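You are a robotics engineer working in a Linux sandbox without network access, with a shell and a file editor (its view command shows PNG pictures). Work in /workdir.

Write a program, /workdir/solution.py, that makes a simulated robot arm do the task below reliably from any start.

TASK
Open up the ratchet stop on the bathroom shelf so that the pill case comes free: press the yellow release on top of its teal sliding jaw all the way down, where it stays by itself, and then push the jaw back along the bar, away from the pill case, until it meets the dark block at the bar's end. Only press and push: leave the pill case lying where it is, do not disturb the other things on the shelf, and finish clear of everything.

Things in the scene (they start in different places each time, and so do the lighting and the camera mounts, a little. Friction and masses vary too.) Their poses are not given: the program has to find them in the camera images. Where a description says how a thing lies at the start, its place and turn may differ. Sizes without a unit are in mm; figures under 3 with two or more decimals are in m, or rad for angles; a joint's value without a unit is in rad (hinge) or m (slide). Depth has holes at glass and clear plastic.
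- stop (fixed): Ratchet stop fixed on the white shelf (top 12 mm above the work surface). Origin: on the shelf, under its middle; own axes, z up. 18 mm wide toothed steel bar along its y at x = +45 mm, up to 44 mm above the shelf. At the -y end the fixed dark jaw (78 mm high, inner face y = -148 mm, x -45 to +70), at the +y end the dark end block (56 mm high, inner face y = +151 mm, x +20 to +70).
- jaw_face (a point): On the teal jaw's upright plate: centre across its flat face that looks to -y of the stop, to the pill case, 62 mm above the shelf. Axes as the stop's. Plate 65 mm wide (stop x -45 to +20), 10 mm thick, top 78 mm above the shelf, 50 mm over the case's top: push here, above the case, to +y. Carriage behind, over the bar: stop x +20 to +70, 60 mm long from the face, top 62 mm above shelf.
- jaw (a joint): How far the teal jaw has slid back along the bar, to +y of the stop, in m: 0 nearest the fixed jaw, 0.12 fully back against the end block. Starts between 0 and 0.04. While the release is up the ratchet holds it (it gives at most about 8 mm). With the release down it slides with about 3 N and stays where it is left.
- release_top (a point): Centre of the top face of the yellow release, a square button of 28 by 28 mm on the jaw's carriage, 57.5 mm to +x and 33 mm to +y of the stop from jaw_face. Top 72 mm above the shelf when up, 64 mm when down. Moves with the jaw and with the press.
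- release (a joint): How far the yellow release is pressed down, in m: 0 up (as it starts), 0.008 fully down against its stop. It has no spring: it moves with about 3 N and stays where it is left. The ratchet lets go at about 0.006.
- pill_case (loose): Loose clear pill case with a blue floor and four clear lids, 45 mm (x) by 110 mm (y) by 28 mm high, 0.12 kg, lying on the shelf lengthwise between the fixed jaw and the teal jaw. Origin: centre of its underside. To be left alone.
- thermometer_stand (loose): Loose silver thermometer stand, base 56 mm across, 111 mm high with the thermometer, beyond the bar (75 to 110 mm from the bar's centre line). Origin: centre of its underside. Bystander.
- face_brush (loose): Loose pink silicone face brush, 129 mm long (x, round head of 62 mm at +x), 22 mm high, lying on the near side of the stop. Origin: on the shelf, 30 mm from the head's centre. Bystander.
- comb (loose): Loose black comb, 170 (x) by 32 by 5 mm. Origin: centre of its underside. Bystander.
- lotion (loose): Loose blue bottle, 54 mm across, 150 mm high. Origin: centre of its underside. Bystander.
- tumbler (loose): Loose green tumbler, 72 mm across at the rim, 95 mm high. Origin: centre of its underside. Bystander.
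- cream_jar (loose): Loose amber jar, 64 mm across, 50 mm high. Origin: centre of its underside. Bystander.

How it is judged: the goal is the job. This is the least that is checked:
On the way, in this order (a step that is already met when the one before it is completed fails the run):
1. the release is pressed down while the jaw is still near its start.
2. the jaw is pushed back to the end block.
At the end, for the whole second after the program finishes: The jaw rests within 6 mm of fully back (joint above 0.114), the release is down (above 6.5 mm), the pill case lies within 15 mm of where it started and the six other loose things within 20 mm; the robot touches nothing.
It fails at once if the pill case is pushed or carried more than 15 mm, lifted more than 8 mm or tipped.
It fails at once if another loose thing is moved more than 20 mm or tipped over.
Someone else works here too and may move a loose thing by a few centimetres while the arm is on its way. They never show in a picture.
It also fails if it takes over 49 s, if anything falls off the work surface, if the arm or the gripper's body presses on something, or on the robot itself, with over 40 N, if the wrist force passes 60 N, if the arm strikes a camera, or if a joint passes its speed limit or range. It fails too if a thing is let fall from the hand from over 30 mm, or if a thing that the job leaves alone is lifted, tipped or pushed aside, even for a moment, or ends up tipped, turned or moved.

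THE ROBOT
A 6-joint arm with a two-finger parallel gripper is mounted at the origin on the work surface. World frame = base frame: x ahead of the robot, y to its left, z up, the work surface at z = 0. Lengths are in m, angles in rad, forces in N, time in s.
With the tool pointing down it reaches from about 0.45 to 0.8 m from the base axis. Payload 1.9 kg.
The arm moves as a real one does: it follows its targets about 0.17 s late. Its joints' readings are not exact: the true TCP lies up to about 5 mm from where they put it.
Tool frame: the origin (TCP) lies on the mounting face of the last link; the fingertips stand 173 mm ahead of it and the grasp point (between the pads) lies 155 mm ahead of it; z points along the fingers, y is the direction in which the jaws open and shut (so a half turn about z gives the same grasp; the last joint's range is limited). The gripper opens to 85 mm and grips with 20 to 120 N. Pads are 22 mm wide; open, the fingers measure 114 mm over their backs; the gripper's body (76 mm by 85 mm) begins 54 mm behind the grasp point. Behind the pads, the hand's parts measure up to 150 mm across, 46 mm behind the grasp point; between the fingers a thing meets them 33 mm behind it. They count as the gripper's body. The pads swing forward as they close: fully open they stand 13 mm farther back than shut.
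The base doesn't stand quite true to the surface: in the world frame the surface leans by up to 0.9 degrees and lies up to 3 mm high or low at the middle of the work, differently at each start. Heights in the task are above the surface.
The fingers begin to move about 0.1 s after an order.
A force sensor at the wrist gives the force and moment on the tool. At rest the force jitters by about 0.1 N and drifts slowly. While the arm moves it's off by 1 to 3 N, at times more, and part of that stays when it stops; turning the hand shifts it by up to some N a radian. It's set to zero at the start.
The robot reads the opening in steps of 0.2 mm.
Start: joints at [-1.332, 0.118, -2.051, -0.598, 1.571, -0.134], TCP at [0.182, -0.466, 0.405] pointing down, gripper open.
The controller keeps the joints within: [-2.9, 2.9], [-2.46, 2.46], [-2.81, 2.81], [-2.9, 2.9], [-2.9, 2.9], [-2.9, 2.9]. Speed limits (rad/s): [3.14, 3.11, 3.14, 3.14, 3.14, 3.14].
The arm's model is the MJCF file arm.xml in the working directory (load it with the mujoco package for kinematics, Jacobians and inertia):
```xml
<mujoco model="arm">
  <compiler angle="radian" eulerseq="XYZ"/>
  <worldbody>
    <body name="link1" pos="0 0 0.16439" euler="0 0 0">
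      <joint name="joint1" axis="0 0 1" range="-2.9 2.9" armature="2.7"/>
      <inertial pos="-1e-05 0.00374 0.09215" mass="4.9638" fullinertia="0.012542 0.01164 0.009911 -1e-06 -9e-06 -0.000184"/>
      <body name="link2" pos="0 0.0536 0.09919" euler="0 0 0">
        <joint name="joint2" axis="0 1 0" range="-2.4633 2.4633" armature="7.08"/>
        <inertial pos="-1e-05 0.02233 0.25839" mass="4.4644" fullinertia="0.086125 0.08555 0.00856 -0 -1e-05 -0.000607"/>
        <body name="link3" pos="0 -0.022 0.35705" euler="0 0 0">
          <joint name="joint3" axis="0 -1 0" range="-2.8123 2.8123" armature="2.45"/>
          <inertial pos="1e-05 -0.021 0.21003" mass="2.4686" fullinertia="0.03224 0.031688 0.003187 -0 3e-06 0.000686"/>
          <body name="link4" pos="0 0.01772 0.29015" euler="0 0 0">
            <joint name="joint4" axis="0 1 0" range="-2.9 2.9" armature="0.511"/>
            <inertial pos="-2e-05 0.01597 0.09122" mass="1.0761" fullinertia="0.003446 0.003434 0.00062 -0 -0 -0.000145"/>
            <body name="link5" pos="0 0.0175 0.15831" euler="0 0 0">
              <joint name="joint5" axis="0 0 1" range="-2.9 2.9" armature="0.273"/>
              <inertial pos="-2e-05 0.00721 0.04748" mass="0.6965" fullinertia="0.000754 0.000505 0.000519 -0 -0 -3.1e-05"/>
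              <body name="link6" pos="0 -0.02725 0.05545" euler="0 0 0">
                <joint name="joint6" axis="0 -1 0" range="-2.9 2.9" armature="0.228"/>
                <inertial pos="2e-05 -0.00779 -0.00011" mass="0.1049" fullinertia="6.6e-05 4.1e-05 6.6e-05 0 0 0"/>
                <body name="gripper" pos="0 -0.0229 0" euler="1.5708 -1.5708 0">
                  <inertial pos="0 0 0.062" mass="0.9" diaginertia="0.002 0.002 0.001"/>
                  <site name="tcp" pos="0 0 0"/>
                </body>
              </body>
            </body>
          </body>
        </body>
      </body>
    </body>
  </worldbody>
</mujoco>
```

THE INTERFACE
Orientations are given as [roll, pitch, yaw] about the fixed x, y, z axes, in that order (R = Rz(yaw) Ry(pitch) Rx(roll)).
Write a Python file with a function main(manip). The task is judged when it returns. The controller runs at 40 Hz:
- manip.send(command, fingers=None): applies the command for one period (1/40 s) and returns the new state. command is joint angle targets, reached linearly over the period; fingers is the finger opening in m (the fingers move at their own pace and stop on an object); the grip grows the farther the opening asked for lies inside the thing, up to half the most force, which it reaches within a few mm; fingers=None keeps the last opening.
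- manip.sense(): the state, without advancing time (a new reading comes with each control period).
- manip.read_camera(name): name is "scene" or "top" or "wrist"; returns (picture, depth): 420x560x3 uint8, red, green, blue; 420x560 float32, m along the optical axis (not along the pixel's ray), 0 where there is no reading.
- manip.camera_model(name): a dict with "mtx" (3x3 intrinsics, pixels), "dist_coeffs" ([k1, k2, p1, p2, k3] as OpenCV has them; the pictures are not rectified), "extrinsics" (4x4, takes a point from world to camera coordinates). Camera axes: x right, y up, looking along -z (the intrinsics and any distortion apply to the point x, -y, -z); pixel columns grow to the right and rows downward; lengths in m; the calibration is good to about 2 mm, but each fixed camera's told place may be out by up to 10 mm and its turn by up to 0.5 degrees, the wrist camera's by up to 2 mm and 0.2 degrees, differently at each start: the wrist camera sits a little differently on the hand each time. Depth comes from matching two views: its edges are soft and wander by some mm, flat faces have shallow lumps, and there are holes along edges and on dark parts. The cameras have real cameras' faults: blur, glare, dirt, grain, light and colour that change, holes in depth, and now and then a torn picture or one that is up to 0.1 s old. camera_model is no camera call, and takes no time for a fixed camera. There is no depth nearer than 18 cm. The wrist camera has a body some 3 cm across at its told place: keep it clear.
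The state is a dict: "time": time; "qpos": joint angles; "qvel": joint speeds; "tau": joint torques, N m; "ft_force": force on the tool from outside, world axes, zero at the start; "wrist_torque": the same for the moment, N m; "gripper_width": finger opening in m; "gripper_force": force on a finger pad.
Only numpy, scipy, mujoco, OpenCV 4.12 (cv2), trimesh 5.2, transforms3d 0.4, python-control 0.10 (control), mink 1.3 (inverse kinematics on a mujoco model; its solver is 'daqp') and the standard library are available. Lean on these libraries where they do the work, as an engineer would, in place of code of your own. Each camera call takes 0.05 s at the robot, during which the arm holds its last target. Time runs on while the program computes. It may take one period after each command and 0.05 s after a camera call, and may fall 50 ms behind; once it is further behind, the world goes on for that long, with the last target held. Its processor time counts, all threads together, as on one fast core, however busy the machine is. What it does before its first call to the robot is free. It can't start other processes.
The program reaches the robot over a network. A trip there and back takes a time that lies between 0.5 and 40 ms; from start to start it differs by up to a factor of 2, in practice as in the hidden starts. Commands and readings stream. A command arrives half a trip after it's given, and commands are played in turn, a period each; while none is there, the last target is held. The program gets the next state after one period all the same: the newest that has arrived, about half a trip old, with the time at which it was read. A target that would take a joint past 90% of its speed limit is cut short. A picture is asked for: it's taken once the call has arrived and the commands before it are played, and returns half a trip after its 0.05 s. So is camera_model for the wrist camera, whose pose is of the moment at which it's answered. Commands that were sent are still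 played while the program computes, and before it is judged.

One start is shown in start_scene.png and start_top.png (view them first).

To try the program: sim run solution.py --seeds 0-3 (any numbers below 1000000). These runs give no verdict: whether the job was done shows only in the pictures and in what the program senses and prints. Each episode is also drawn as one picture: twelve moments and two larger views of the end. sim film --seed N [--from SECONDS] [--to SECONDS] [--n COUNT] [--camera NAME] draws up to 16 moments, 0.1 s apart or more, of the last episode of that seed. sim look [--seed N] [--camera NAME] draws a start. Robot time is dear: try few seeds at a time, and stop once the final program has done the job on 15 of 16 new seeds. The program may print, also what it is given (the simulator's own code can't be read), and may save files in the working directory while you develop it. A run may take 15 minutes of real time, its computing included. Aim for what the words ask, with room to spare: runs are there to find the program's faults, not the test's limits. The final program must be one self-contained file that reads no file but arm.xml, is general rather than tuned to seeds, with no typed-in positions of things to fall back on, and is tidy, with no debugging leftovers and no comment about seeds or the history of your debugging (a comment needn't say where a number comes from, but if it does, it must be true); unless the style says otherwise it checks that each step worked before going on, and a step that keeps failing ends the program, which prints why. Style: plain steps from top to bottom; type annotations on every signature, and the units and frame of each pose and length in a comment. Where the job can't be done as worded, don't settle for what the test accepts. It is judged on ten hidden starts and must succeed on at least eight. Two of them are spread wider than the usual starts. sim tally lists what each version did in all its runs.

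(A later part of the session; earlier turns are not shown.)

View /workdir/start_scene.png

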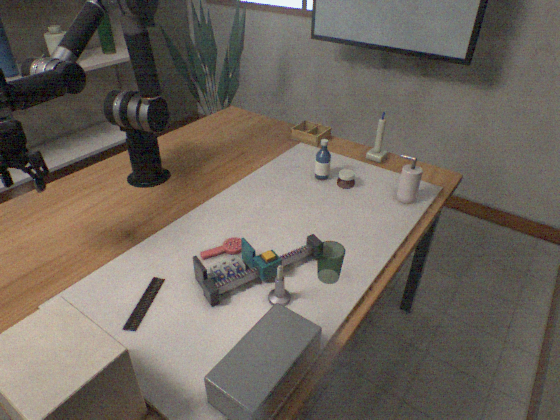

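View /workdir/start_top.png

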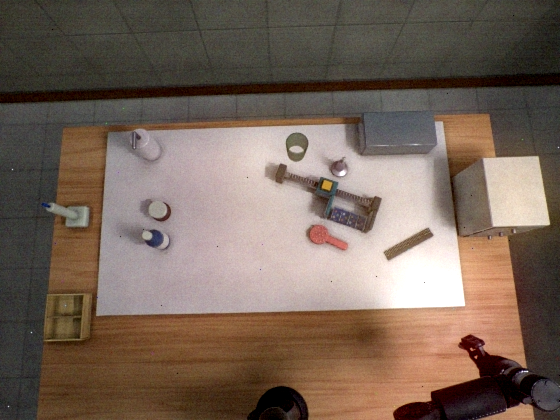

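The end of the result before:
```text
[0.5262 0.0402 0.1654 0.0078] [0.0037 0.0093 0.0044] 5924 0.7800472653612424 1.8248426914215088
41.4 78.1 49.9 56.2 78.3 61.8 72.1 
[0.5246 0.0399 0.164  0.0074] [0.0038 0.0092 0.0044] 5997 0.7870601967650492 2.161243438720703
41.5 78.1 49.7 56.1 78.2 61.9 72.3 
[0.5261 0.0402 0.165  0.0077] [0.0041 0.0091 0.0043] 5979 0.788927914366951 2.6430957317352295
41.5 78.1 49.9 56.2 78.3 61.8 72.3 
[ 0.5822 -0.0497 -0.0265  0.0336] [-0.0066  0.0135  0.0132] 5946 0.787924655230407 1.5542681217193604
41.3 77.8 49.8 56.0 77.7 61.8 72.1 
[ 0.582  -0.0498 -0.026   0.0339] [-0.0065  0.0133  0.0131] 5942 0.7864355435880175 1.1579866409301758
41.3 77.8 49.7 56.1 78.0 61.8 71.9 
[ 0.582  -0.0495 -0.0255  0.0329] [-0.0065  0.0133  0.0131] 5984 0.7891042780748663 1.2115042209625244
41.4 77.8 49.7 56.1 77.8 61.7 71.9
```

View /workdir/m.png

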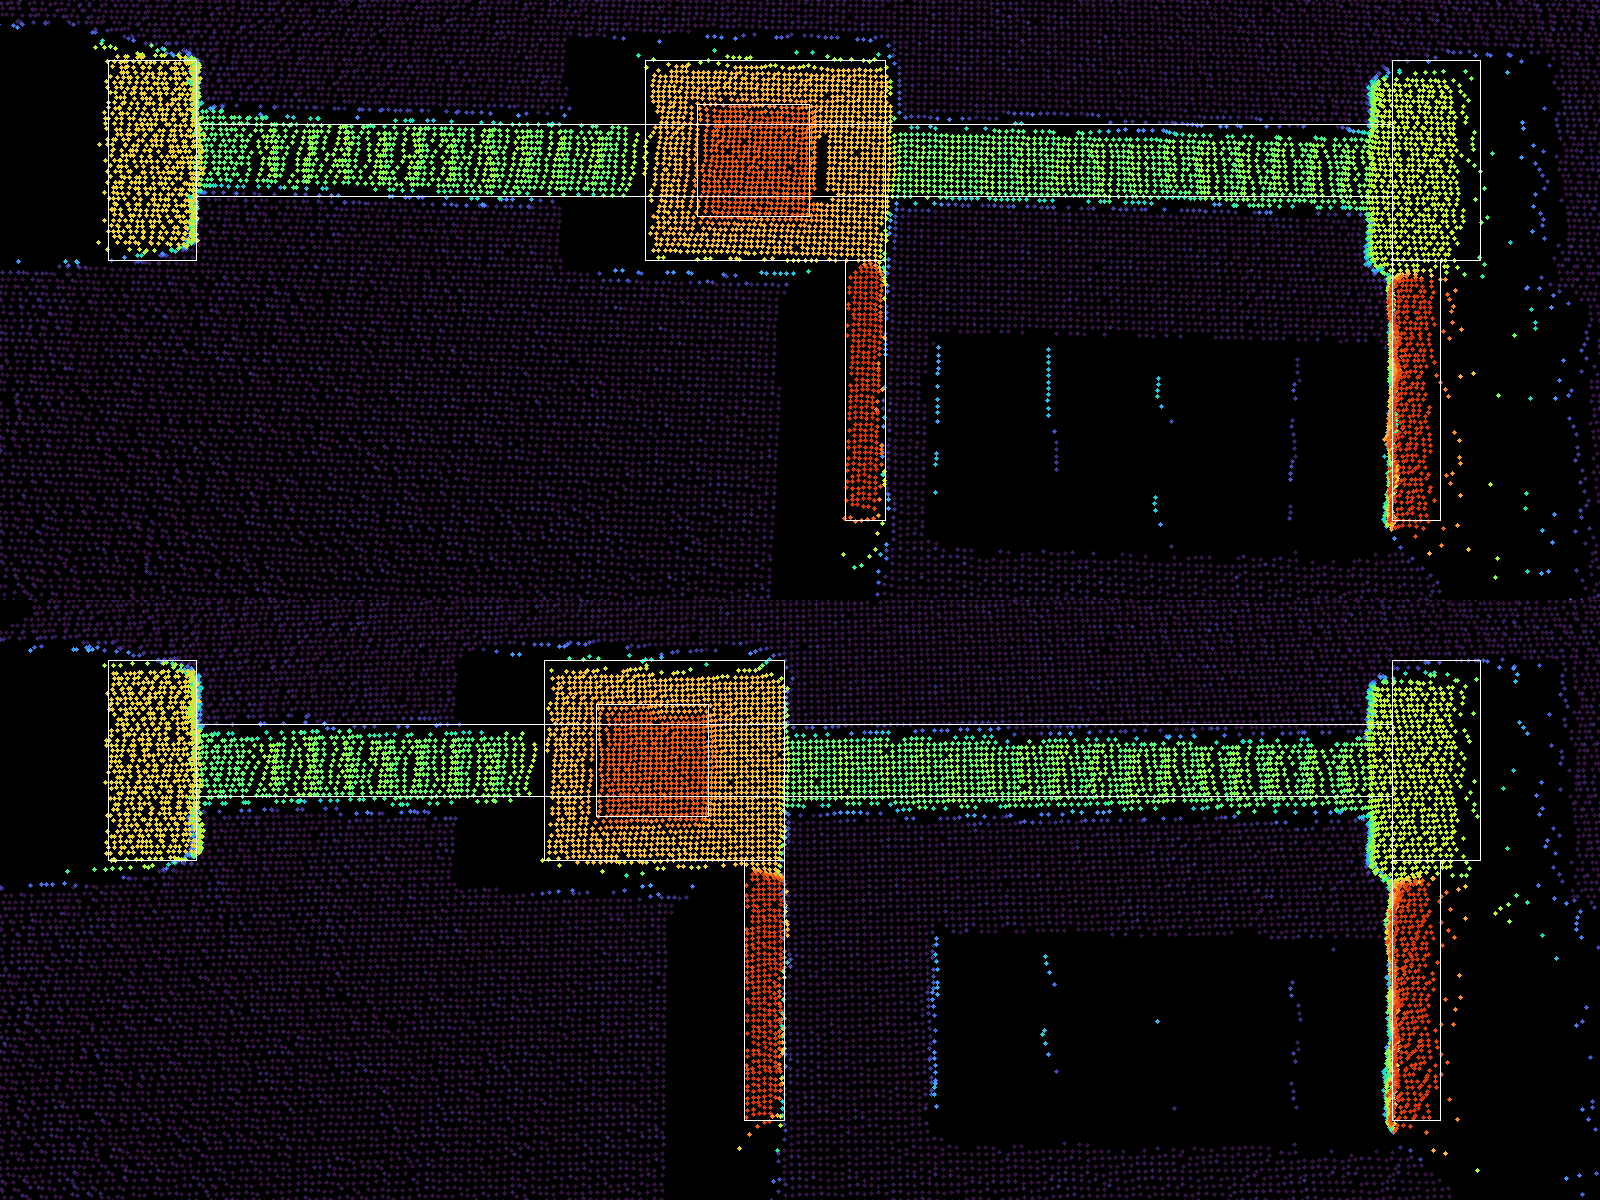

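```bash
cd /workdir; cat > solution.py <<'E'
"""Open the ratchet stop: press its release down, then push its jaw back to the end block.

The stop is found by its shape in depth pictures: roughly from a fixed camera, then closely
from the wrist camera, which also checks each step. The shut fingertips press and push,
each time until the wrist feels a hard stop.

Units: m, rad, N, s. World frame: the robot's base. Stop frame: origin on the shelf under
the stop's middle, y along the bar towards the end block, z the height above the shelf.
"""

from dataclasses import dataclass
from typing import Any

import cv2
import mink
import mujoco
import numpy as np
from scipy.optimize import least_squares

# The robot.
PERIOD = 1 / 40  # s, one command
TIP_AHEAD = 0.173  # m, tool frame z, from the TCP to the shut fingertips
PAD_HALF_WIDTH = 0.011  # m, tool frame x
SETTLE_TIME = 0.4  # s, for the arm to catch up with its target

# The stop.
SHELF_TOP = 0.012  # m, world z, nominal
FACE_AT_ZERO = -0.029  # m, stop frame y of the jaw's face at jaw = 0
JAW_TRAVEL = 0.120  # m, along stop frame y
JAW_TYPICAL = 0.020  # m, along stop frame y, middle of the jaw's starting range
PLATE_X = -0.0125  # m, stop frame x of the middle of the jaw's plate
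BAR_X = 0.045  # m, stop frame x of the bar and the release
RELEASE_BEHIND_FACE = 0.033  # m, along stop frame y
CARRIAGE_TOP = 0.062  # m, stop frame z
RELEASE_UP = 0.072  # m, stop frame z of the release's top when up
RELEASE_TRAVEL = 0.008  # m, along stop frame z

# The plan.
VIEW_POINT = np.array([-0.04, 0.0, 0.205])  # m, stop frame, fingertips while looking
HOVER_HEIGHT = 0.115  # m, stop frame z, fingertips well above all parts of the stop
PUSH_HEIGHT = 0.055  # m, stop frame z, fingertips halfway between case top and plate top
STAND_OFF = 0.014  # m, gap between fingers and part where a stroke begins
OVERTRAVEL = 0.010  # m, how far a stroke may go past where its hard stop is expected
CREEP_ZONE = 0.010  # m, a stroke creeps from this far before the expected hard stop
STROKE_SPEED = 0.025  # m/s
CREEP_SPEED = 0.006  # m/s
HARD_STOP_FORCE = 11.0  # N, well above the 3 N that release and jaw move with
BUMP_FORCE = 20.0  # N, ends a move that should touch nothing
RELEASE_DONE = 0.007  # m, measured release travel that counts as down
JAW_DONE = 0.1165  # m, measured jaw travel that counts as fully back
TRIES = 3
LAST_TRY_TIME = 35.0  # s, a try begun later would not finish in time


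class StepFailed(Exception):
    """A step could not be done; the message says why."""


@dataclass
class Stop:
    """Where the stop stands and how its two moving parts are set."""

    origin: np.ndarray  # m, world x and y
    yaw: float  # rad, about world z
    shelf: np.ndarray  # the shelf's top in the world: z = shelf @ (x, y, 1), in m
    jaw: float = JAW_TYPICAL  # m, slid back along stop frame y
    release: float = 0.0  # m, pressed down along stop frame z

    def to_world(self, point: np.ndarray) -> np.ndarray:
        """Take one point (m) from the stop frame to the world frame."""
        xy = self.origin + turn(self.yaw) @ point[:2]
        return np.append(xy, self.shelf @ np.append(xy, 1.0) + point[2])

    def to_local(self, points: np.ndarray) -> np.ndarray:
        """Take N x 3 points (m) from the world frame to the stop frame."""
        xy = (points[:, :2] - self.origin) @ turn(self.yaw)
        return np.column_stack([xy, heights_above(self.shelf, points)])


# ---------------------------------------------------------------- seeing


def turn(angle: float) -> np.ndarray:
    """The 2 x 2 rotation by an angle (rad)."""
    return np.array([[np.cos(angle), -np.sin(angle)], [np.sin(angle), np.cos(angle)]])


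def heights_above(shelf: np.ndarray, points: np.ndarray) -> np.ndarray:
    """Heights (m) of N x 3 world points (m) above the shelf's plane."""
    return points[:, 2] - points[:, :2] @ shelf[:2] - shelf[2]


def stop_boxes(jaw: float) -> np.ndarray:
    """The stop as boxes on the shelf: rows of x from, x to, y from, y to, top (m, stop frame)."""
    face = FACE_AT_ZERO + jaw
    return np.array([
        [0.036, 0.054, -0.148, 0.151, 0.042],  # bar, at the mean height of its teeth
        [-0.045, 0.020, -0.158, -0.148, 0.078],  # fixed jaw
        [0.020, 0.070, -0.166, -0.142, 0.050],  # fixed jaw's foot
        [0.020, 0.070, 0.151, 0.173, 0.056],  # end block
        [-0.045, 0.020, face, face + 0.010, 0.078],  # sliding jaw's plate
        [0.020, 0.070, face, face + 0.060, CARRIAGE_TOP],  # carriage
    ])


def distance_to_stop(points: np.ndarray, jaw: float, release: float) -> np.ndarray:
    """Signed distance (m, negative inside) from N x 3 points (m, stop frame) to the stop."""
    middle = FACE_AT_ZERO + jaw + RELEASE_BEHIND_FACE
    button = [BAR_X - 0.014, BAR_X + 0.014, middle - 0.014, middle + 0.014, RELEASE_UP - release]
    boxes = np.vstack([stop_boxes(jaw), button])
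    x, y, z = points.T[:, :, None]
    beyond = np.stack([np.maximum(boxes[:, 0] - x, x - boxes[:, 1]),
                       np.maximum(boxes[:, 2] - y, y - boxes[:, 3]),
                       z - boxes[:, 4]])
    outside = np.linalg.norm(np.maximum(beyond, 0.0), axis=0)
    return (outside + np.minimum(beyond.max(axis=0), 0.0)).min(axis=1)


def read_points(manip: Any, camera: str) -> np.ndarray:
    """Take a depth picture and return it as N x 3 points (m, world frame)."""
    _, depth = manip.read_camera(camera)
    model = manip.camera_model(camera)
    rows, cols = np.nonzero(depth > 0)
    if len(rows) == 0:
        return np.empty((0, 3))
    pixels = np.column_stack([cols, rows]).astype(np.float32)[:, None]
    rays = cv2.undistortPoints(pixels, model["mtx"], model["dist_coeffs"])[:, 0]
    points = np.column_stack([rays[:, 0], -rays[:, 1], -np.ones(len(rays))])
    points *= depth[rows, cols, None]  # m, camera frame
    camera_pose = np.linalg.inv(model["extrinsics"])  # m, camera frame to world frame
    return points @ camera_pose[:3, :3].T + camera_pose[:3, 3]


def fit_shelf(points: np.ndarray) -> np.ndarray | None:
    """The plane z = plane @ (x, y, 1) (m, world) of the shelf among N x 3 world points (m)."""
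    low = points[np.abs(points[:, 2] - SHELF_TOP) < 0.03][::5]
    if len(low) < 200:
        return None
    design = np.column_stack([low[:, :2], np.ones(len(low))])
    plane = np.array([0.0, 0.0, np.median(low[:, 2])])
    for band in (0.012, 0.008, 0.005, 0.004, 0.004):  # m, either side of the plane
        near = np.abs(heights_above(plane, low)) < band
        plane = np.linalg.lstsq(design[near], low[near, 2], rcond=None)[0]
    return plane


def match_outline(points: np.ndarray) -> Stop | None:
    """Find the stop roughly, by its outline from above, among N x 3 world points (m)."""
    cell = 0.005  # m, side of a map cell
    edges = (np.arange(0.2, 1.0, cell), np.arange(-0.6, 0.6, cell))  # m, world x and y
    reach = np.hypot(points[:, 0], points[:, 1])  # m, from the base axis
    shelf = fit_shelf(points[(points[:, 0] > 0.4) & (reach < 0.85)])
    if shelf is None:
        return None

    # The map holds +1 where something is as high as the stop, -1 where not, 0 where unseen.
    heights = heights_above(shelf, points)
    votes = np.where((heights > 0.028) & (heights < 0.09), 1.0, -1.0)
    total = np.histogram2d(points[:, 0], points[:, 1], edges, weights=votes)[0]
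    count = np.histogram2d(points[:, 0], points[:, 1], edges)[0]
    raised = (total / np.maximum(count, 1)).astype(np.float32)

    # The pattern asks for height on the stop and for none in a ring round it; 1 is a full match.
    side = np.arange(-44, 45) * cell  # m, stop frame x and y
    grid = np.stack(np.meshgrid(side, side, [0.0], indexing="ij"), axis=-1).reshape(-1, 3)
    gap = distance_to_stop(grid, JAW_TYPICAL, 0.0).reshape(len(side), len(side))
    inside, ring = gap < 0.0, (gap > 0.008) & (gap < 0.025)
    pattern = (inside / inside.sum() - ring / ring.sum()).astype(np.float32) / 2

    best_score, best = 0.45, None
    for degrees in range(-90, 91, 3):
        spin = cv2.getRotationMatrix2D((44, 44), degrees, 1.0)
        turned = cv2.warpAffine(pattern, spin, pattern.shape)
        scores = cv2.filter2D(raised, -1, turned, borderType=cv2.BORDER_CONSTANT)
        _, score, _, (col, row) = cv2.minMaxLoc(scores)
        if score > best_score:
            origin = np.array([edges[0][row], edges[1][col]]) + cell / 2  # m, world
            best_score, best = score, Stop(origin, np.radians(degrees), shelf)
    return best


def fit_stop(points: np.ndarray, guess: Stop) -> Stop | None:
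    """Fit the stop's pose, jaw and release to N x 3 world points (m) seen from close by."""
    points = points[np.linalg.norm(points[:, :2] - guess.origin, axis=1) < 0.22]
    shelf = fit_shelf(points)
    if shelf is None:
        return None
    heights = heights_above(shelf, points)
    raised = points[(heights > 0.038) & (heights < 0.085)][::2]

    def misfit(values: np.ndarray, sample: np.ndarray) -> np.ndarray:
        """Distances (m) of world points (m) to a stop at world x, y (m), yaw (rad), jaw (m)."""
        local = Stop(values[:2], values[2], shelf).to_local(sample)
        return distance_to_stop(local, values[3], guess.release)

    # Try the jaw all along the bar, then refine everything on the points near the model.
    jaws = np.arange(0.0, JAW_TRAVEL + 0.001, 0.01)  # m, along stop frame y
    starts = [np.array([*guess.origin, guess.yaw, jaw]) for jaw in jaws]
    values = min(starts, key=lambda start: np.abs(misfit(start, raised)).clip(max=0.015).sum())
    for margin in (0.03, 0.008):  # m, round the model
        sample = raised[np.abs(misfit(values, raised)) < margin]
        if len(sample) < 500:
            return None
        values = least_squares(misfit, values, args=(sample,), loss="soft_l1", f_scale=margin / 6,
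                               x_scale=[1, 1, 8, 1], max_nfev=15).x
    stop = Stop(values[:2], values[2], shelf, values[3])
    if np.mean(np.abs(misfit(values, sample)) < 0.004) < 0.7:
        return None
    if not -0.008 < stop.jaw < JAW_TRAVEL + 0.008:
        return None

    # The release is read from how far the button's middle stands above the carriage's rim.
    local = stop.to_local(points)
    middle = [BAR_X, FACE_AT_ZERO + stop.jaw + RELEASE_BEHIND_FACE]  # m, stop frame
    off_middle = np.abs(local[:, :2] - middle).max(axis=1)  # m
    high = local[:, 2] > 0.055
    button = local[high & (off_middle < 0.009), 2]  # m, stop frame z
    rim = local[high & (off_middle > 0.018) & (off_middle < 0.022), 2]  # m, stop frame z
    if min(len(button), len(rim)) < 25:
        return None
    stop.release = RELEASE_UP - CARRIAGE_TOP - float(np.median(button) - np.median(rim))
    return stop


# ---------------------------------------------------------------- moving


def ease(duration: float) -> np.ndarray:
    """A minimum-jerk ramp from 0 to 1 over a duration (s), one value per period."""
    u = np.linspace(0.0, 1.0, round(duration / PERIOD) + 1)[1:]
    return u**3 * (10 - 15 * u + 6 * u**2)


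class Arm:
    """Moves the shut fingertips, pointing down. A yaw is that of the tool's x about world z."""

    def __init__(self, manip: Any) -> None:
        self.manip = manip
        self.target = mink.Configuration(mujoco.MjModel.from_xml_path("arm.xml"))
        self.task = mink.FrameTask("tcp", "site", position_cost=1.0, orientation_cost=0.5)
        self.state = manip.sense()
        self.target.update(self.state["qpos"])
        tcp = self.target.get_transform_frame_to_world("tcp", "site").as_matrix()  # m, world
        self.tip = tcp[:3, 3] + TIP_AHEAD * tcp[:3, 2]  # m, world, as last commanded
        self.yaw = float(np.arctan2(tcp[1, 0], tcp[0, 0]))  # rad, world, as last commanded

    def step(self, tip: np.ndarray, yaw: float) -> None:
        """Command a nearby fingertip place (m, world) and yaw (rad, world) for one period."""
        down = mink.SO3.from_rpy_radians(np.pi, 0.0, yaw)
        self.task.set_target(mink.SE3.from_rotation_and_translation(down, tip + [0, 0, TIP_AHEAD]))
        for _ in range(2):
            speed = mink.solve_ik(self.target, [self.task], PERIOD, "daqp", damping=1e-6)
            self.target.integrate_inplace(speed, PERIOD)
        if np.linalg.norm(self.task.compute_error(self.target)) > 0.005:
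            raise StepFailed(f"the point {tip.round(3)} m is out of reach")
        self.tip, self.yaw = tip, yaw
        self.state = self.manip.send(self.target.q, 0.0)

    def settle(self) -> np.ndarray:
        """Let the arm come to rest and return the wrist force there (N, world axes)."""
        forces = []
        for _ in range(round(SETTLE_TIME / PERIOD)):
            self.state = self.manip.send(self.target.q)
            forces.append(self.state["ft_force"])
        return np.mean(forces[-4:], axis=0)

    def follow(self, tips: np.ndarray, yaws: np.ndarray) -> None:
        """Run through fingertip places (m, world) and yaws (rad, world); stop on a bump."""
        for tip, yaw in zip(tips, yaws):
            self.step(tip, yaw)
            if np.linalg.norm(self.state["ft_force"]) > BUMP_FORCE:
                self.manip.send(self.state["qpos"])
                raise StepFailed(f"the hand bumped into something near {tip.round(3)} m")

    def move(self, tip: np.ndarray, yaw: float, duration: float) -> None:
        """Go straight to a fingertip place (m, world) and yaw (rad, world) in a duration (s)."""
        ramp = ease(duration)
        self.follow(self.tip + np.outer(ramp, tip - self.tip), self.yaw + ramp * (yaw - self.yaw))

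    def swing(self, tip: np.ndarray, yaw: float, duration: float) -> None:
        """As move (m, rad, world; s), but on an arc about the base axis."""
        ends = np.array([[np.hypot(x, y), np.arctan2(y, x), z] for x, y, z in (self.tip, tip)])
        ramp = ease(duration)
        radius, bearing, height = (ends[0] + np.outer(ramp, ends[1] - ends[0])).T  # m, rad, m
        tips = np.column_stack([radius * np.cos(bearing), radius * np.sin(bearing), height])
        self.follow(tips, self.yaw + ramp * (yaw - self.yaw))

    def stroke(self, end: np.ndarray) -> None:
        """Push straight on to a hard stop expected at a fingertip place (m, world); back off."""
        rest_force = self.settle()
        start = self.tip  # m, world
        length = float(np.linalg.norm(end - start))  # m
        direction = (end - start) / length
        gone, speed = 0.0, 0.0  # m and m/s along the direction
        while gone < length + OVERTRAVEL:
            wanted = STROKE_SPEED if gone < length - CREEP_ZONE else CREEP_SPEED
            speed += 0.3 * (wanted - speed)
            gone += speed * PERIOD
            self.step(start + gone * direction, self.yaw)
            if np.linalg.norm(self.state["ft_force"] - rest_force) > HARD_STOP_FORCE:
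                break

        # The target leads the arm: take the lead back at once so that the force stops growing.
        self.step(self.tip - speed * 0.2 * direction, self.yaw)
        away = self.tip - np.outer(ease(0.5), STAND_OFF * direction)  # m, world
        for tip in away:
            self.step(tip, self.yaw)


# ---------------------------------------------------------------- the steps


def find_stop(manip: Any) -> Stop:
    """Find the stop roughly with the fixed cameras."""
    for camera in ("top", "scene") * TRIES:
        stop = match_outline(read_points(manip, camera))
        if stop is not None:
            return stop
    raise StepFailed("the fixed cameras do not show the ratchet stop")


def inspect_stop(arm: Arm, guess: Stop) -> Stop:
    """Measure the stop with the wrist camera from the view point, shifting if the view is poor."""
    for shift in (0.0, 0.03, -0.03):  # m, along stop frame y
        if shift:
            arm.move(guess.to_world(VIEW_POINT + [0.0, shift, 0.0]), guess.yaw, 0.6)
        arm.settle()
        for _ in range(2):
            stop = fit_stop(read_points(arm.manip, "wrist"), guess)
            if stop is not None:
                print(f"{arm.state['time']:.1f} s: release {stop.release * 1000:.1f} mm down, "
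                      f"jaw {stop.jaw * 1000:.1f} mm back")
                return stop
    raise StepFailed("the wrist camera gives no good view of the ratchet stop")


def press_release(arm: Arm, stop: Stop) -> None:
    """Press the release down to its hard stop and return to the view point."""
    y = FACE_AT_ZERO + stop.jaw + RELEASE_BEHIND_FACE  # m, stop frame
    # The hand's wide side lies along the bar, away from the things that stand beyond it.
    arm.move(stop.to_world(np.array([BAR_X, y, HOVER_HEIGHT])), stop.yaw, 1.0)
    arm.move(stop.to_world(np.array([BAR_X, y, RELEASE_UP + STAND_OFF])), stop.yaw, 0.6)
    arm.stroke(stop.to_world(np.array([BAR_X, y, RELEASE_UP - RELEASE_TRAVEL])))
    arm.move(stop.to_world(np.array([BAR_X, y, HOVER_HEIGHT])), stop.yaw, 0.5)
    arm.move(stop.to_world(VIEW_POINT), stop.yaw, 1.0)


def push_jaw(arm: Arm, stop: Stop) -> None:
    """Push the jaw's plate back until the jaw meets the end block; return to the view point."""
    start_y = FACE_AT_ZERO + stop.jaw - PAD_HALF_WIDTH - STAND_OFF  # m, stop frame
    end_y = FACE_AT_ZERO + JAW_TRAVEL - PAD_HALF_WIDTH  # m, stop frame
    # The pads push with their flat, stiff sides: a quarter turn, the way the wrist has more room.
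    bearing = np.arctan2(stop.origin[1], stop.origin[0])  # rad, world
    yaw = stop.yaw + np.copysign(np.pi / 2, bearing - stop.yaw)  # rad, world
    arm.move(stop.to_world(np.array([PLATE_X, start_y, HOVER_HEIGHT])), yaw, 1.6)
    arm.move(stop.to_world(np.array([PLATE_X, start_y, PUSH_HEIGHT])), yaw, 1.0)
    arm.stroke(stop.to_world(np.array([PLATE_X, end_y, PUSH_HEIGHT])))
    arm.move(arm.tip + [0.0, 0.0, HOVER_HEIGHT - PUSH_HEIGHT], yaw, 0.7)
    arm.move(stop.to_world(VIEW_POINT), stop.yaw, 1.6)


def open_stop(manip: Any) -> None:
    """Do the job, checking each step with the wrist camera before going on."""
    arm = Arm(manip)

    # 1. Find the stop, go above it with the fingers shut, and measure it closely.
    stop = find_stop(manip)
    arm.swing(stop.to_world(VIEW_POINT), stop.yaw, 2.5)
    stop = inspect_stop(arm, stop)
    if arm.state["gripper_width"] > 0.003:
        raise StepFailed("the fingers did not shut")

    # 2. Press the release until it is seen to be down.
    for _ in range(TRIES):
        press_release(arm, stop)
        stop.release = RELEASE_TRAVEL
        stop = inspect_stop(arm, stop)
        if stop.release > RELEASE_DONE or arm.state["time"] > LAST_TRY_TIME:
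            break
    if stop.release <= RELEASE_DONE:
        raise StepFailed(f"the release is only {stop.release * 1000:.1f} mm down")

    # 3. Push the jaw until it is seen at the end block.
    for _ in range(TRIES):
        push_jaw(arm, stop)
        stop = inspect_stop(arm, stop)
        if stop.jaw > JAW_DONE or arm.state["time"] > LAST_TRY_TIME:
            break
    if stop.jaw <= JAW_DONE:
        raise StepFailed(f"the jaw is only {stop.jaw * 1000:.1f} mm back")


def main(manip: Any) -> None:
    """Open the ratchet stop, or print why it could not be done."""
    try:
        open_stop(manip)
    except StepFailed as reason:
        print(f"Stopped: {reason}.")
    else:
        print("Done: the release is down, the jaw is at the end block and the hand is clear.")
E
cat > off.py <<'E'
import pickle,glob,time,sys
from solution import *
class M:
    def __init__(s,c): s.c=c
    def read_camera(s,n): return s.c[1]
    def camera_model(s,n): return s.c[2]
for f in sorted(glob.glob('data/p0*')):
    o=pickle.load(open(f,'rb'))
    for n in ('top','scene'): print(n,match_outline(read_points(M((n,*o[n])),n)))
rng=np.random.default_rng(0)
for f in sorted(glob.glob('data/r_*'))[:2]:
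    log,cams=pickle.load(open(f,'rb'))
    t=time.process_time();g=match_outline(read_points(M(cams[0]),'top'));print(g,time.process_time()-t)
    for c in cams[1:4]*2:
        gg=Stop(g.origin+rng.uniform(-.012,.012,2),g.yaw+rng.uniform(-.05,.05),g.shelf)
        t=time.process_time(); s=fit_stop(read_points(M(c),'wrist'),gg); print(s.origin.round(4),round(s.yaw,4),round(s.jaw,4),round(s.release,4),time.process_time()-t)
E
OMP_NUM_THREADS=1 OPENBLAS_NUM_THREADS=1 python off.py
```

```text
top Stop(origin=array([ 0.5275, -0.0275]), yaw=np.float64(-0.10471975511965978), shelf=array([-0.01163316,  0.00591545,  0.01436868]), jaw=0.02, release=0.0)
scene Stop(origin=array([ 0.5275, -0.0325]), yaw=np.float64(-0.10471975511965978), shelf=array([-0.00765884,  0.00224044,  0.01043644]), jaw=0.02, release=0.0)
top Stop(origin=array([ 0.5025, -0.0125]), yaw=np.float64(-0.5235987755982988), shelf=array([-0.00488456,  0.00786907,  0.01717242]), jaw=0.02, release=0.0)
scene None
Stop(origin=array([0.5325, 0.0275]), yaw=np.float64(0.15707963267948966), shelf=array([ 0.01342843, -0.00247612,  0.00903356]), jaw=0.02, release=0.0) 0.426011307
[0.525  0.0398] 0.1594 0.0078 -0.002 0.2900915359999998
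[0.5236 0.0396] 0.1538 0.0079 -0.0021 0.198650443
[0.5254 0.0399] 0.1572 0.0079 -0.002 0.30952382000000034
[0.5243 0.0397] 0.1548 0.0085 -0.0019 0.31782799500000003
[0.525  0.0397] 0.1616 0.0078 -0.0021 0.20764450999999973
[0.5238 0.0397] 0.1541 0.0081 -0.002 0.17800940599999926
Stop(origin=array([ 0.5925, -0.0475]), yaw=np.float64(-0.05235987755982989), shelf=array([0.00588374, 0.01286559, 0.00865392]), jaw=0.02, release=0.0) 0.3837798929999998
[ 0.5804 -0.0499] -0.0289 0.0338 -0.002 0.20926036100000012
[ 0.5806 -0.0499] -0.0287 0.0343 -0.0016 0.19557019799999953
[ 0.581  -0.0497] -0.0303 0.0335 -0.0017 0.30140850600000046
[ 0.5807 -0.0499] -0.031 0.0339 -0.002 0.3096584990000002
[ 0.5809 -0.0499] -0.0293 0.0337 -0.0016 0.302783797
[ 0.5814 -0.0497] -0.0295 0.0331 -0.0017 0.2203832409999995
```

```bash
cd /workdir; cat > prof.py <<'E'
import pickle,glob,time,sys
from solution import *
class M:
    def __init__(s,c): s.c=c
    def read_camera(s,n): return s.c[1]
    def camera_model(s,n): return s.c[2]
for f in sorted(glob.glob('data/r_*'))[int(sys.argv[1]):]:
    log,cams=pickle.load(open(f,'rb'))
    g=match_outline(read_points(M(cams[0]),'top'))
    for c in cams[1:]:
        if c[0]!='wrist': continue
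        P=read_points(M(c),'wrist'); s=fit_stop(P,g); L=s.to_local(P); L=L[L[:,2]>.05]
        d=L[:,:2]-[BAR_X,FACE_AT_ZERO+s.jaw+.033]; o=np.abs(d).max(1)
        print([round(np.median(L[(o>=a)&(o<a+.002),2])*1e3,1).item() for a in np.arange(0.002,.028,.002)], [round(np.median(L[(np.abs(d[:,0])<.02)&(d[:,1]>a)&(d[:,1]<a+.003),2])*1e3,1).item() for a in np.arange(-.033,-.015,.003)])
E
python prof.py 0
```

```text
[72.1, 72.0, 72.3, 72.1, 71.7, 71.2, 63.9, 61.6, 60.5, 60.0, 59.6, 59.7, 60.0] [59.6, 60.1, 60.3, 60.2, 60.8, 62.3, 70.0]
[72.4, 72.2, 72.4, 72.2, 71.9, 70.8, 64.4, 61.8, 60.5, 60.2, 59.7, 59.4, 60.1] [59.4, 60.0, 60.2, 60.2, 60.7, 62.2, 69.3]
[72.5, 72.4, 72.2, 72.1, 72.2, 71.1, 65.0, 61.6, 60.6, 60.1, 59.7, 59.5, 60.2] [59.4, 60.3, 60.3, 60.1, 60.5, 62.3, 69.9]
[72.0, 72.3, 72.2, 71.9, 71.6, 69.8, 64.1, 61.8, 60.5, 59.8, 59.4, 59.2, 60.1] [59.1, 60.1, 60.0, 59.8, 60.7, 62.2, 68.2]
[71.7, 71.9, 71.9, 71.9, 71.7, 70.9, 64.3, 61.6, 60.4, 60.1, 59.5, 59.5, 60.3] [59.6, 59.7, 60.0, 60.0, 61.2, 62.5, 70.8]
[71.8, 71.8, 71.9, 72.0, 71.8, 70.6, 63.6, 61.5, 60.5, 59.8, 59.8, 59.3, 59.9] [59.0, 60.0, 60.0, 60.1, 60.6, 62.0, 68.8]
```

```bash
cd /workdir; python - <<'E'
s=open('solution.py').read()
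s=s.replace("CARRIAGE_TOP = 0.062  # m, stop frame z","CARRIAGE_RIM = 0.060  # m, stop frame z of the carriage's top outside the release's collar")
s=s.replace("CARRIAGE_TOP","CARRIAGE_RIM").replace("(off_middle > 0.018) & (off_middle < 0.022)","(off_middle > 0.020) & (off_middle < 0.024)")
s=s.replace("RELEASE_DONE = 0.007 ","RELEASE_DONE = 0.0066 ")
open('solution.py','w').write(s)
E
cat solution.py rec.py > dev.py; sim run dev.py --seeds 0-1
cat > plot.py <<'E'
import pickle,glob,sys,numpy as np,mujoco,cv2
m=mujoco.MjModel.from_xml_path('arm.xml'); d=mujoco.MjData(m)
def tip(q):
    d.qpos[:]=q; mujoco.mj_kinematics(m,d); return d.site_xpos[0]+.173*d.site_xmat[0].reshape(3,3)[:,2]
ims=[]
for f in sorted(glob.glob('data/r_*'))[int(sys.argv[1]):]:
    log,cams=pickle.load(open(f,'rb'))
    t=np.array([s['time'] for c,s in log]); F=np.array([s['ft_force'] for c,s in log]); P=np.array([tip(s['qpos']) for c,s in log]); C=np.array([tip(c) for c,s in log])
    im=np.full((350,1600,3),255,np.uint8)
    for v in range(-20,25,5): cv2.line(im,(0,175-v*8),(1600,175-v*8),(220,220,220))
    for k,col in enumerate([(0,0,255),(0,160,0),(255,0,0)]): cv2.polylines(im,[np.column_stack([t*60,175-F[:,k]*8]).astype(np.int32)],False,col)
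    cv2.polylines(im,[np.column_stack([t*60,350-P[:,2]*1500]).astype(np.int32)],False,(0,0,0))
    ims.append(im)
    if len(sys.argv)>2:
        n=np.linalg.norm(F,axis=1)
        for i in np.where((n[1:]>9)&(n[:-1]<=9))[0]:
            for j in range(i-14,i+14,2): print(round(t[j],2),(C[j]*1e3).round(1),(P[j]*1e3).round(1),F[j].round(1))
            print()
cv2.imwrite('m.png',np.vstack(ims))
E
python plot.py -2 v
```

View /workdir/m.png

```text
seed 0: ran (23.1 s, 0.3 s of it while the program computed)
  peaks (forces smoothed over 0.04 s; joint_speed as a share of its limit): {'wrist_N': 19.58, 'joint_speed': 0.6}
  printed:
    3.1 s: release 0.0 mm down, jaw 27.7 mm back
    10.0 s: release 8.0 mm down, jaw 27.8 mm back
    21.6 s: release 7.7 mm down, jaw 119.2 mm back
    Done: the release is down, the jaw is at the end block and the hand is clear.
    data/r_1799215143592478797.pkl
seed 1: ran (22.77 s, 0.32 s of it while the program computed)
  peaks (forces smoothed over 0.04 s; joint_speed as a share of its limit): {'wrist_N': 18.99, 'joint_speed': 0.59}
  printed:
    3.1 s: release -0.1 mm down, jaw 27.3 mm back
    9.8 s: release 8.0 mm down, jaw 27.3 mm back
    21.3 s: release 8.0 mm down, jaw 119.1 mm back
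    Done: the release is down, the jaw is at the end block and the hand is clear.
    data/r_1799215143958834403.pkl
seed 0 drawn, picture: /workdir/pics/film_6_0.png
seed 1 drawn, picture: /workdir/pics/film_6_1.png
2 run
7.13 [548.   -6.3  78.2] [548.1  -6.3  79.3] [-3.8  1.7  2.8]
7.18 [548.   -6.3  77.9] [548.1  -6.3  79. ] [-3.7  1.8  2.9]
7.23 [548.   -6.3  77.6] [548.1  -6.3  78.7] [-3.3  1.9  2.7]
7.28 [548.   -6.3  77.3] [548.1  -6.3  78.4] [-3.1  1.8  2.7]
7.33 [548.   -6.3  77. ] [548.1  -6.3  78.1] [-3.3  1.6  2.5]
7.38 [548.   -6.3  76.7] [548.1  -6.3  77.8] [-3.2  1.4  2.7]
7.43 [548.   -6.3  76.4] [548.1  -6.3  77.5] [-3.2  1.6  2.6]
7.48 [548.   -6.3  76.1] [548.1  -6.3  77.2] [-3.3  1.8  3.6]
7.53 [548.   -6.3  75.8] [548.2  -6.3  77.1] [-8.3  2.7  9.3]
7.58 [548.   -6.3  77. ] [548.2  -6.3  77. ] [-11.1   3.   13.2]
7.63 [548.   -6.3  77.4] [548.3  -6.3  77. ] [-12.9   3.3  15.6]
7.68 [548.   -6.3  78.5] [548.3  -6.3  77. ] [-12.6   3.2  15.5]
7.73 [548.   -6.3  80.3] [548.3  -6.3  77. ] [-12.5   3.3  15.6]
7.78 [548.   -6.3  82.7] [548.3  -6.3  77. ] [-12.5   3.3  15.2]

17.96 [520.2  61.3  70. ] [519.7  60.3  70. ] [-6.1 -4.9 -1.9]
18.01 [520.3  61.6  70. ] [519.8  60.6  70. ] [-6.1 -5.  -1.7]
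18.06 [520.5  61.8  70. ] [520.   60.8  70. ] [-5.9 -5.  -1.8]
18.11 [520.6  62.1  70.1] [520.1  61.1  70. ] [-6.  -4.9 -1.7]
18.16 [520.8  62.3  70.1] [520.2  61.4  70. ] [-5.9 -4.9 -1.7]
18.21 [520.9  62.6  70.1] [520.4  61.6  70. ] [-6.3 -4.9 -1.9]
18.26 [521.1  62.9  70.1] [520.5  61.9  70. ] [-6.1 -5.1 -1.7]
18.31 [521.2  63.1  70.1] [520.7  62.2  70.1] [-6.  -5.2 -1.5]
18.36 [521.4  63.4  70.1] [520.8  62.3  70. ] [-10.2  -8.8   1.8]
18.41 [520.9  62.5  70.1] [520.8  62.3  70. ] [-13.2 -10.1   4.6]
18.46 [520.8  62.4  70.1] [520.8  62.3  70. ] [-15.6 -11.6   6.4]
18.51 [520.5  61.8  70. ] [520.8  62.3  70. ] [-16.  -11.6   7.4]
18.56 [519.7  60.5  70. ] [520.8  62.3  70. ] [-16.  -11.7   7.3]
18.61 [518.7  58.6  70. ] [520.8  62.3  70. ] [-16.  -11.9   7.4]

7.05 [573.5 -11.5  75.5] [573.5 -11.6  76.6] [-1.8  1.9  2.8]
7.1 [573.5 -11.5  75.2] [573.5 -11.6  76.3] [-2.2  1.9  3. ]
7.15 [573.5 -11.5  74.9] [573.5 -11.6  76. ] [-2.2  2.1  3.1]
7.2 [573.5 -11.5  74.6] [573.5 -11.6  75.7] [-2.4  1.8  2.9]
7.25 [573.5 -11.5  74.3] [573.5 -11.6  75.4] [-2.4  1.8  2.9]
7.3 [573.5 -11.5  74. ] [573.5 -11.6  75.1] [-2.4  1.7  2.8]
7.35 [573.5 -11.5  73.7] [573.5 -11.6  74.8] [-2.6  1.6  3.1]
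7.4 [573.5 -11.5  73.4] [573.6 -11.6  74.6] [-4.3  1.9  6.7]
7.45 [573.5 -11.5  74.5] [573.7 -11.5  74.5] [-8.8  1.  10.9]
7.5 [573.5 -11.5  74.6] [573.7 -11.5  74.4] [-11.7   1.   14.1]
7.55 [573.5 -11.5  75.3] [573.7 -11.5  74.4] [-11.8   0.9  14.7]
7.6 [573.5 -11.5  76.7] [573.7 -11.5  74.4] [-11.8   1.   14.8]
7.65 [573.5 -11.5  78.9] [573.7 -11.5  74.4] [-11.8   0.9  14.7]
7.7 [573.5 -11.5  81.5] [573.7 -11.5  74.4] [-11.4   0.8  13.3]

17.7 [520.2  37.8  67.1] [520.1  36.6  67.1] [-3.4  0.5 -1.9]
17.75 [520.2  38.1  67.1] [520.1  36.9  67. ] [-3.4  0.3 -1.6]
17.8 [520.3  38.3  67.1] [520.1  37.2  67.1] [-3.6  0.5 -1.8]
17.85 [520.3  38.6  67.1] [520.2  37.5  67.1] [-3.1  0.5 -1.7]
17.9 [520.3  38.9  67.1] [520.2  37.8  67.1] [-3.2  0.5 -2. ]
17.95 [520.3  39.2  67.1] [520.2  38.   67. ] [-4.4 -3.3 -1.3]
18.0 [520.4  39.5  67.1] [520.2  38.   67. ] [-5.5 -4.3 -0.2]
18.05 [520.4  39.8  67.1] [520.2  38.   67. ] [-6.2 -5.9  0.3]
18.1 [520.3  38.8  67.1] [520.2  38.   67. ] [-6.8 -7.1  0.9]
18.15 [520.3  38.7  67.1] [520.2  38.   67. ] [-7.5 -7.8  1.2]
18.2 [520.2  38.   67.1] [520.2  38.   67. ] [-7.5 -7.1  1.5]
18.25 [520.1  36.5  67.1] [520.2  38.   67. ] [-7.4 -7.2  1.6]
18.3 [519.9  34.4  67.1] [520.2  38.   67. ] [-7.6 -7.1  1.5]
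18.35 [519.7  31.8  67.1] [520.2  38.   67. ] [-7.4 -7.2  1.5]
```

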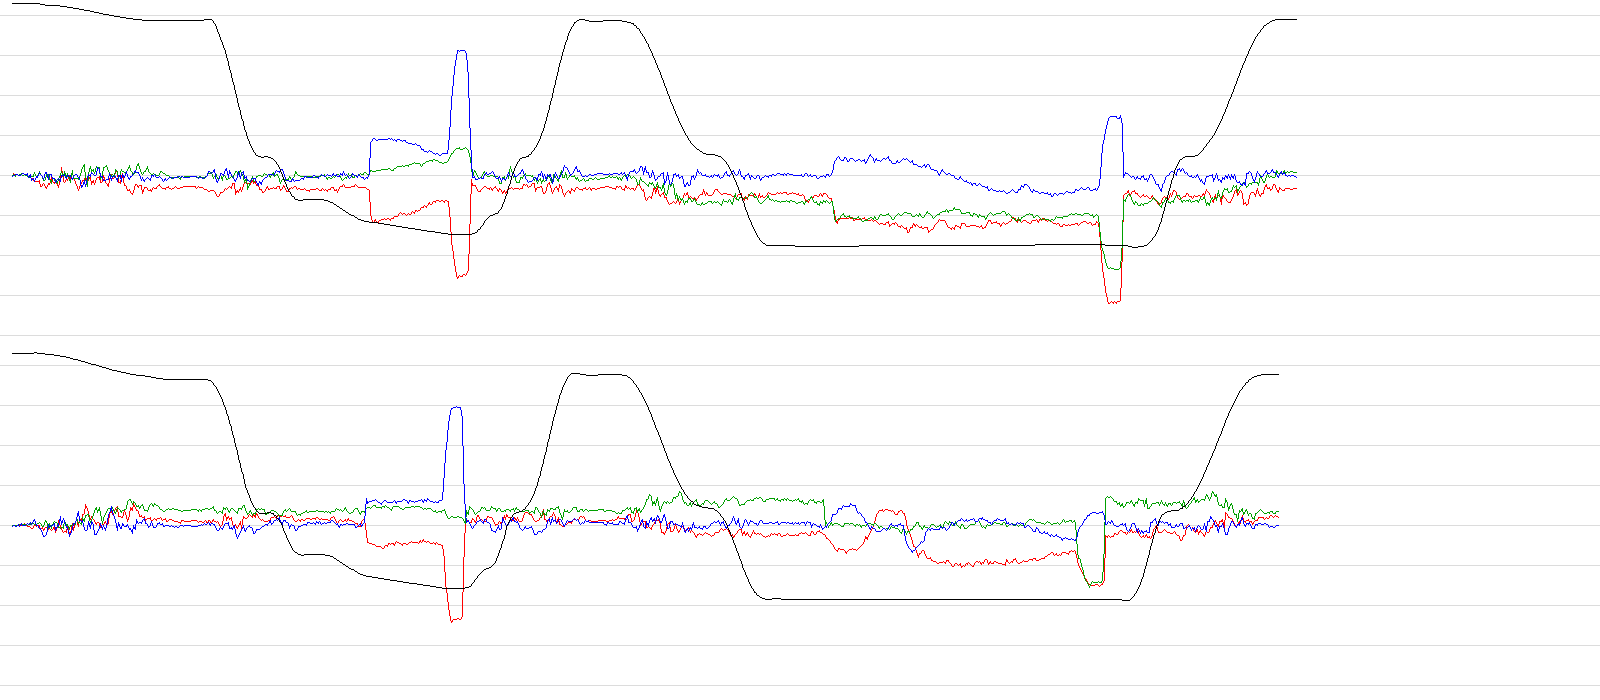

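View /workdir/pics/film_6_0.png

```bash
cd /workdir; sim film --seed 0 --from 6 --to 18.5 --n 6 --camera wrist; sim film --seed 0 --from 7.6 --to 18.5 --n 4 --camera scene
```

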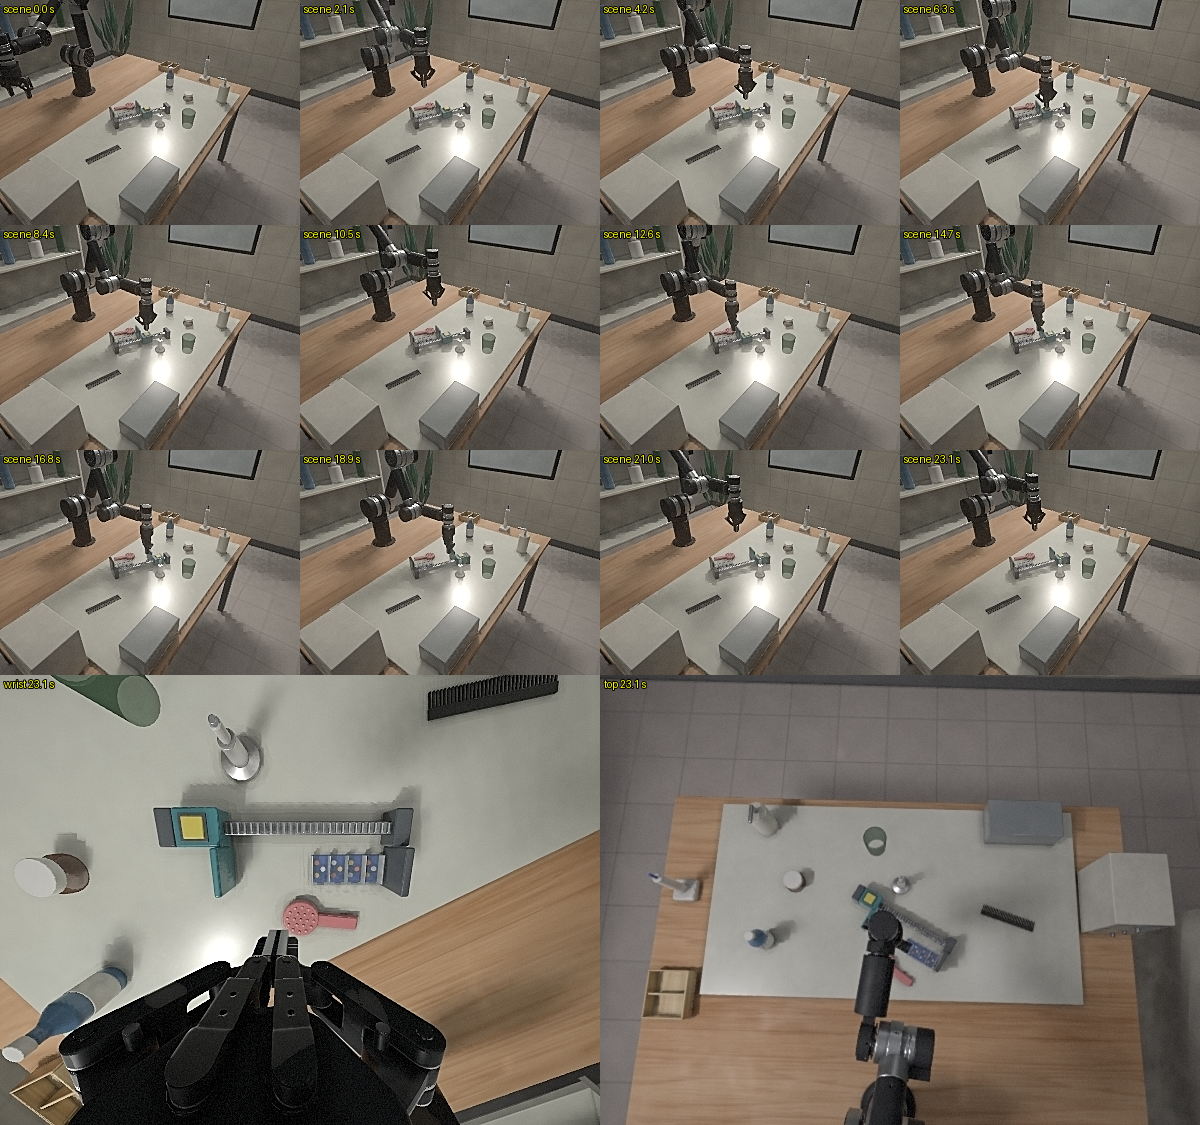

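```text
picture: /workdir/pics/part_0_0.png
picture: /workdir/pics/part_1_0.png
```

View /workdir/pics/part_0_0.png

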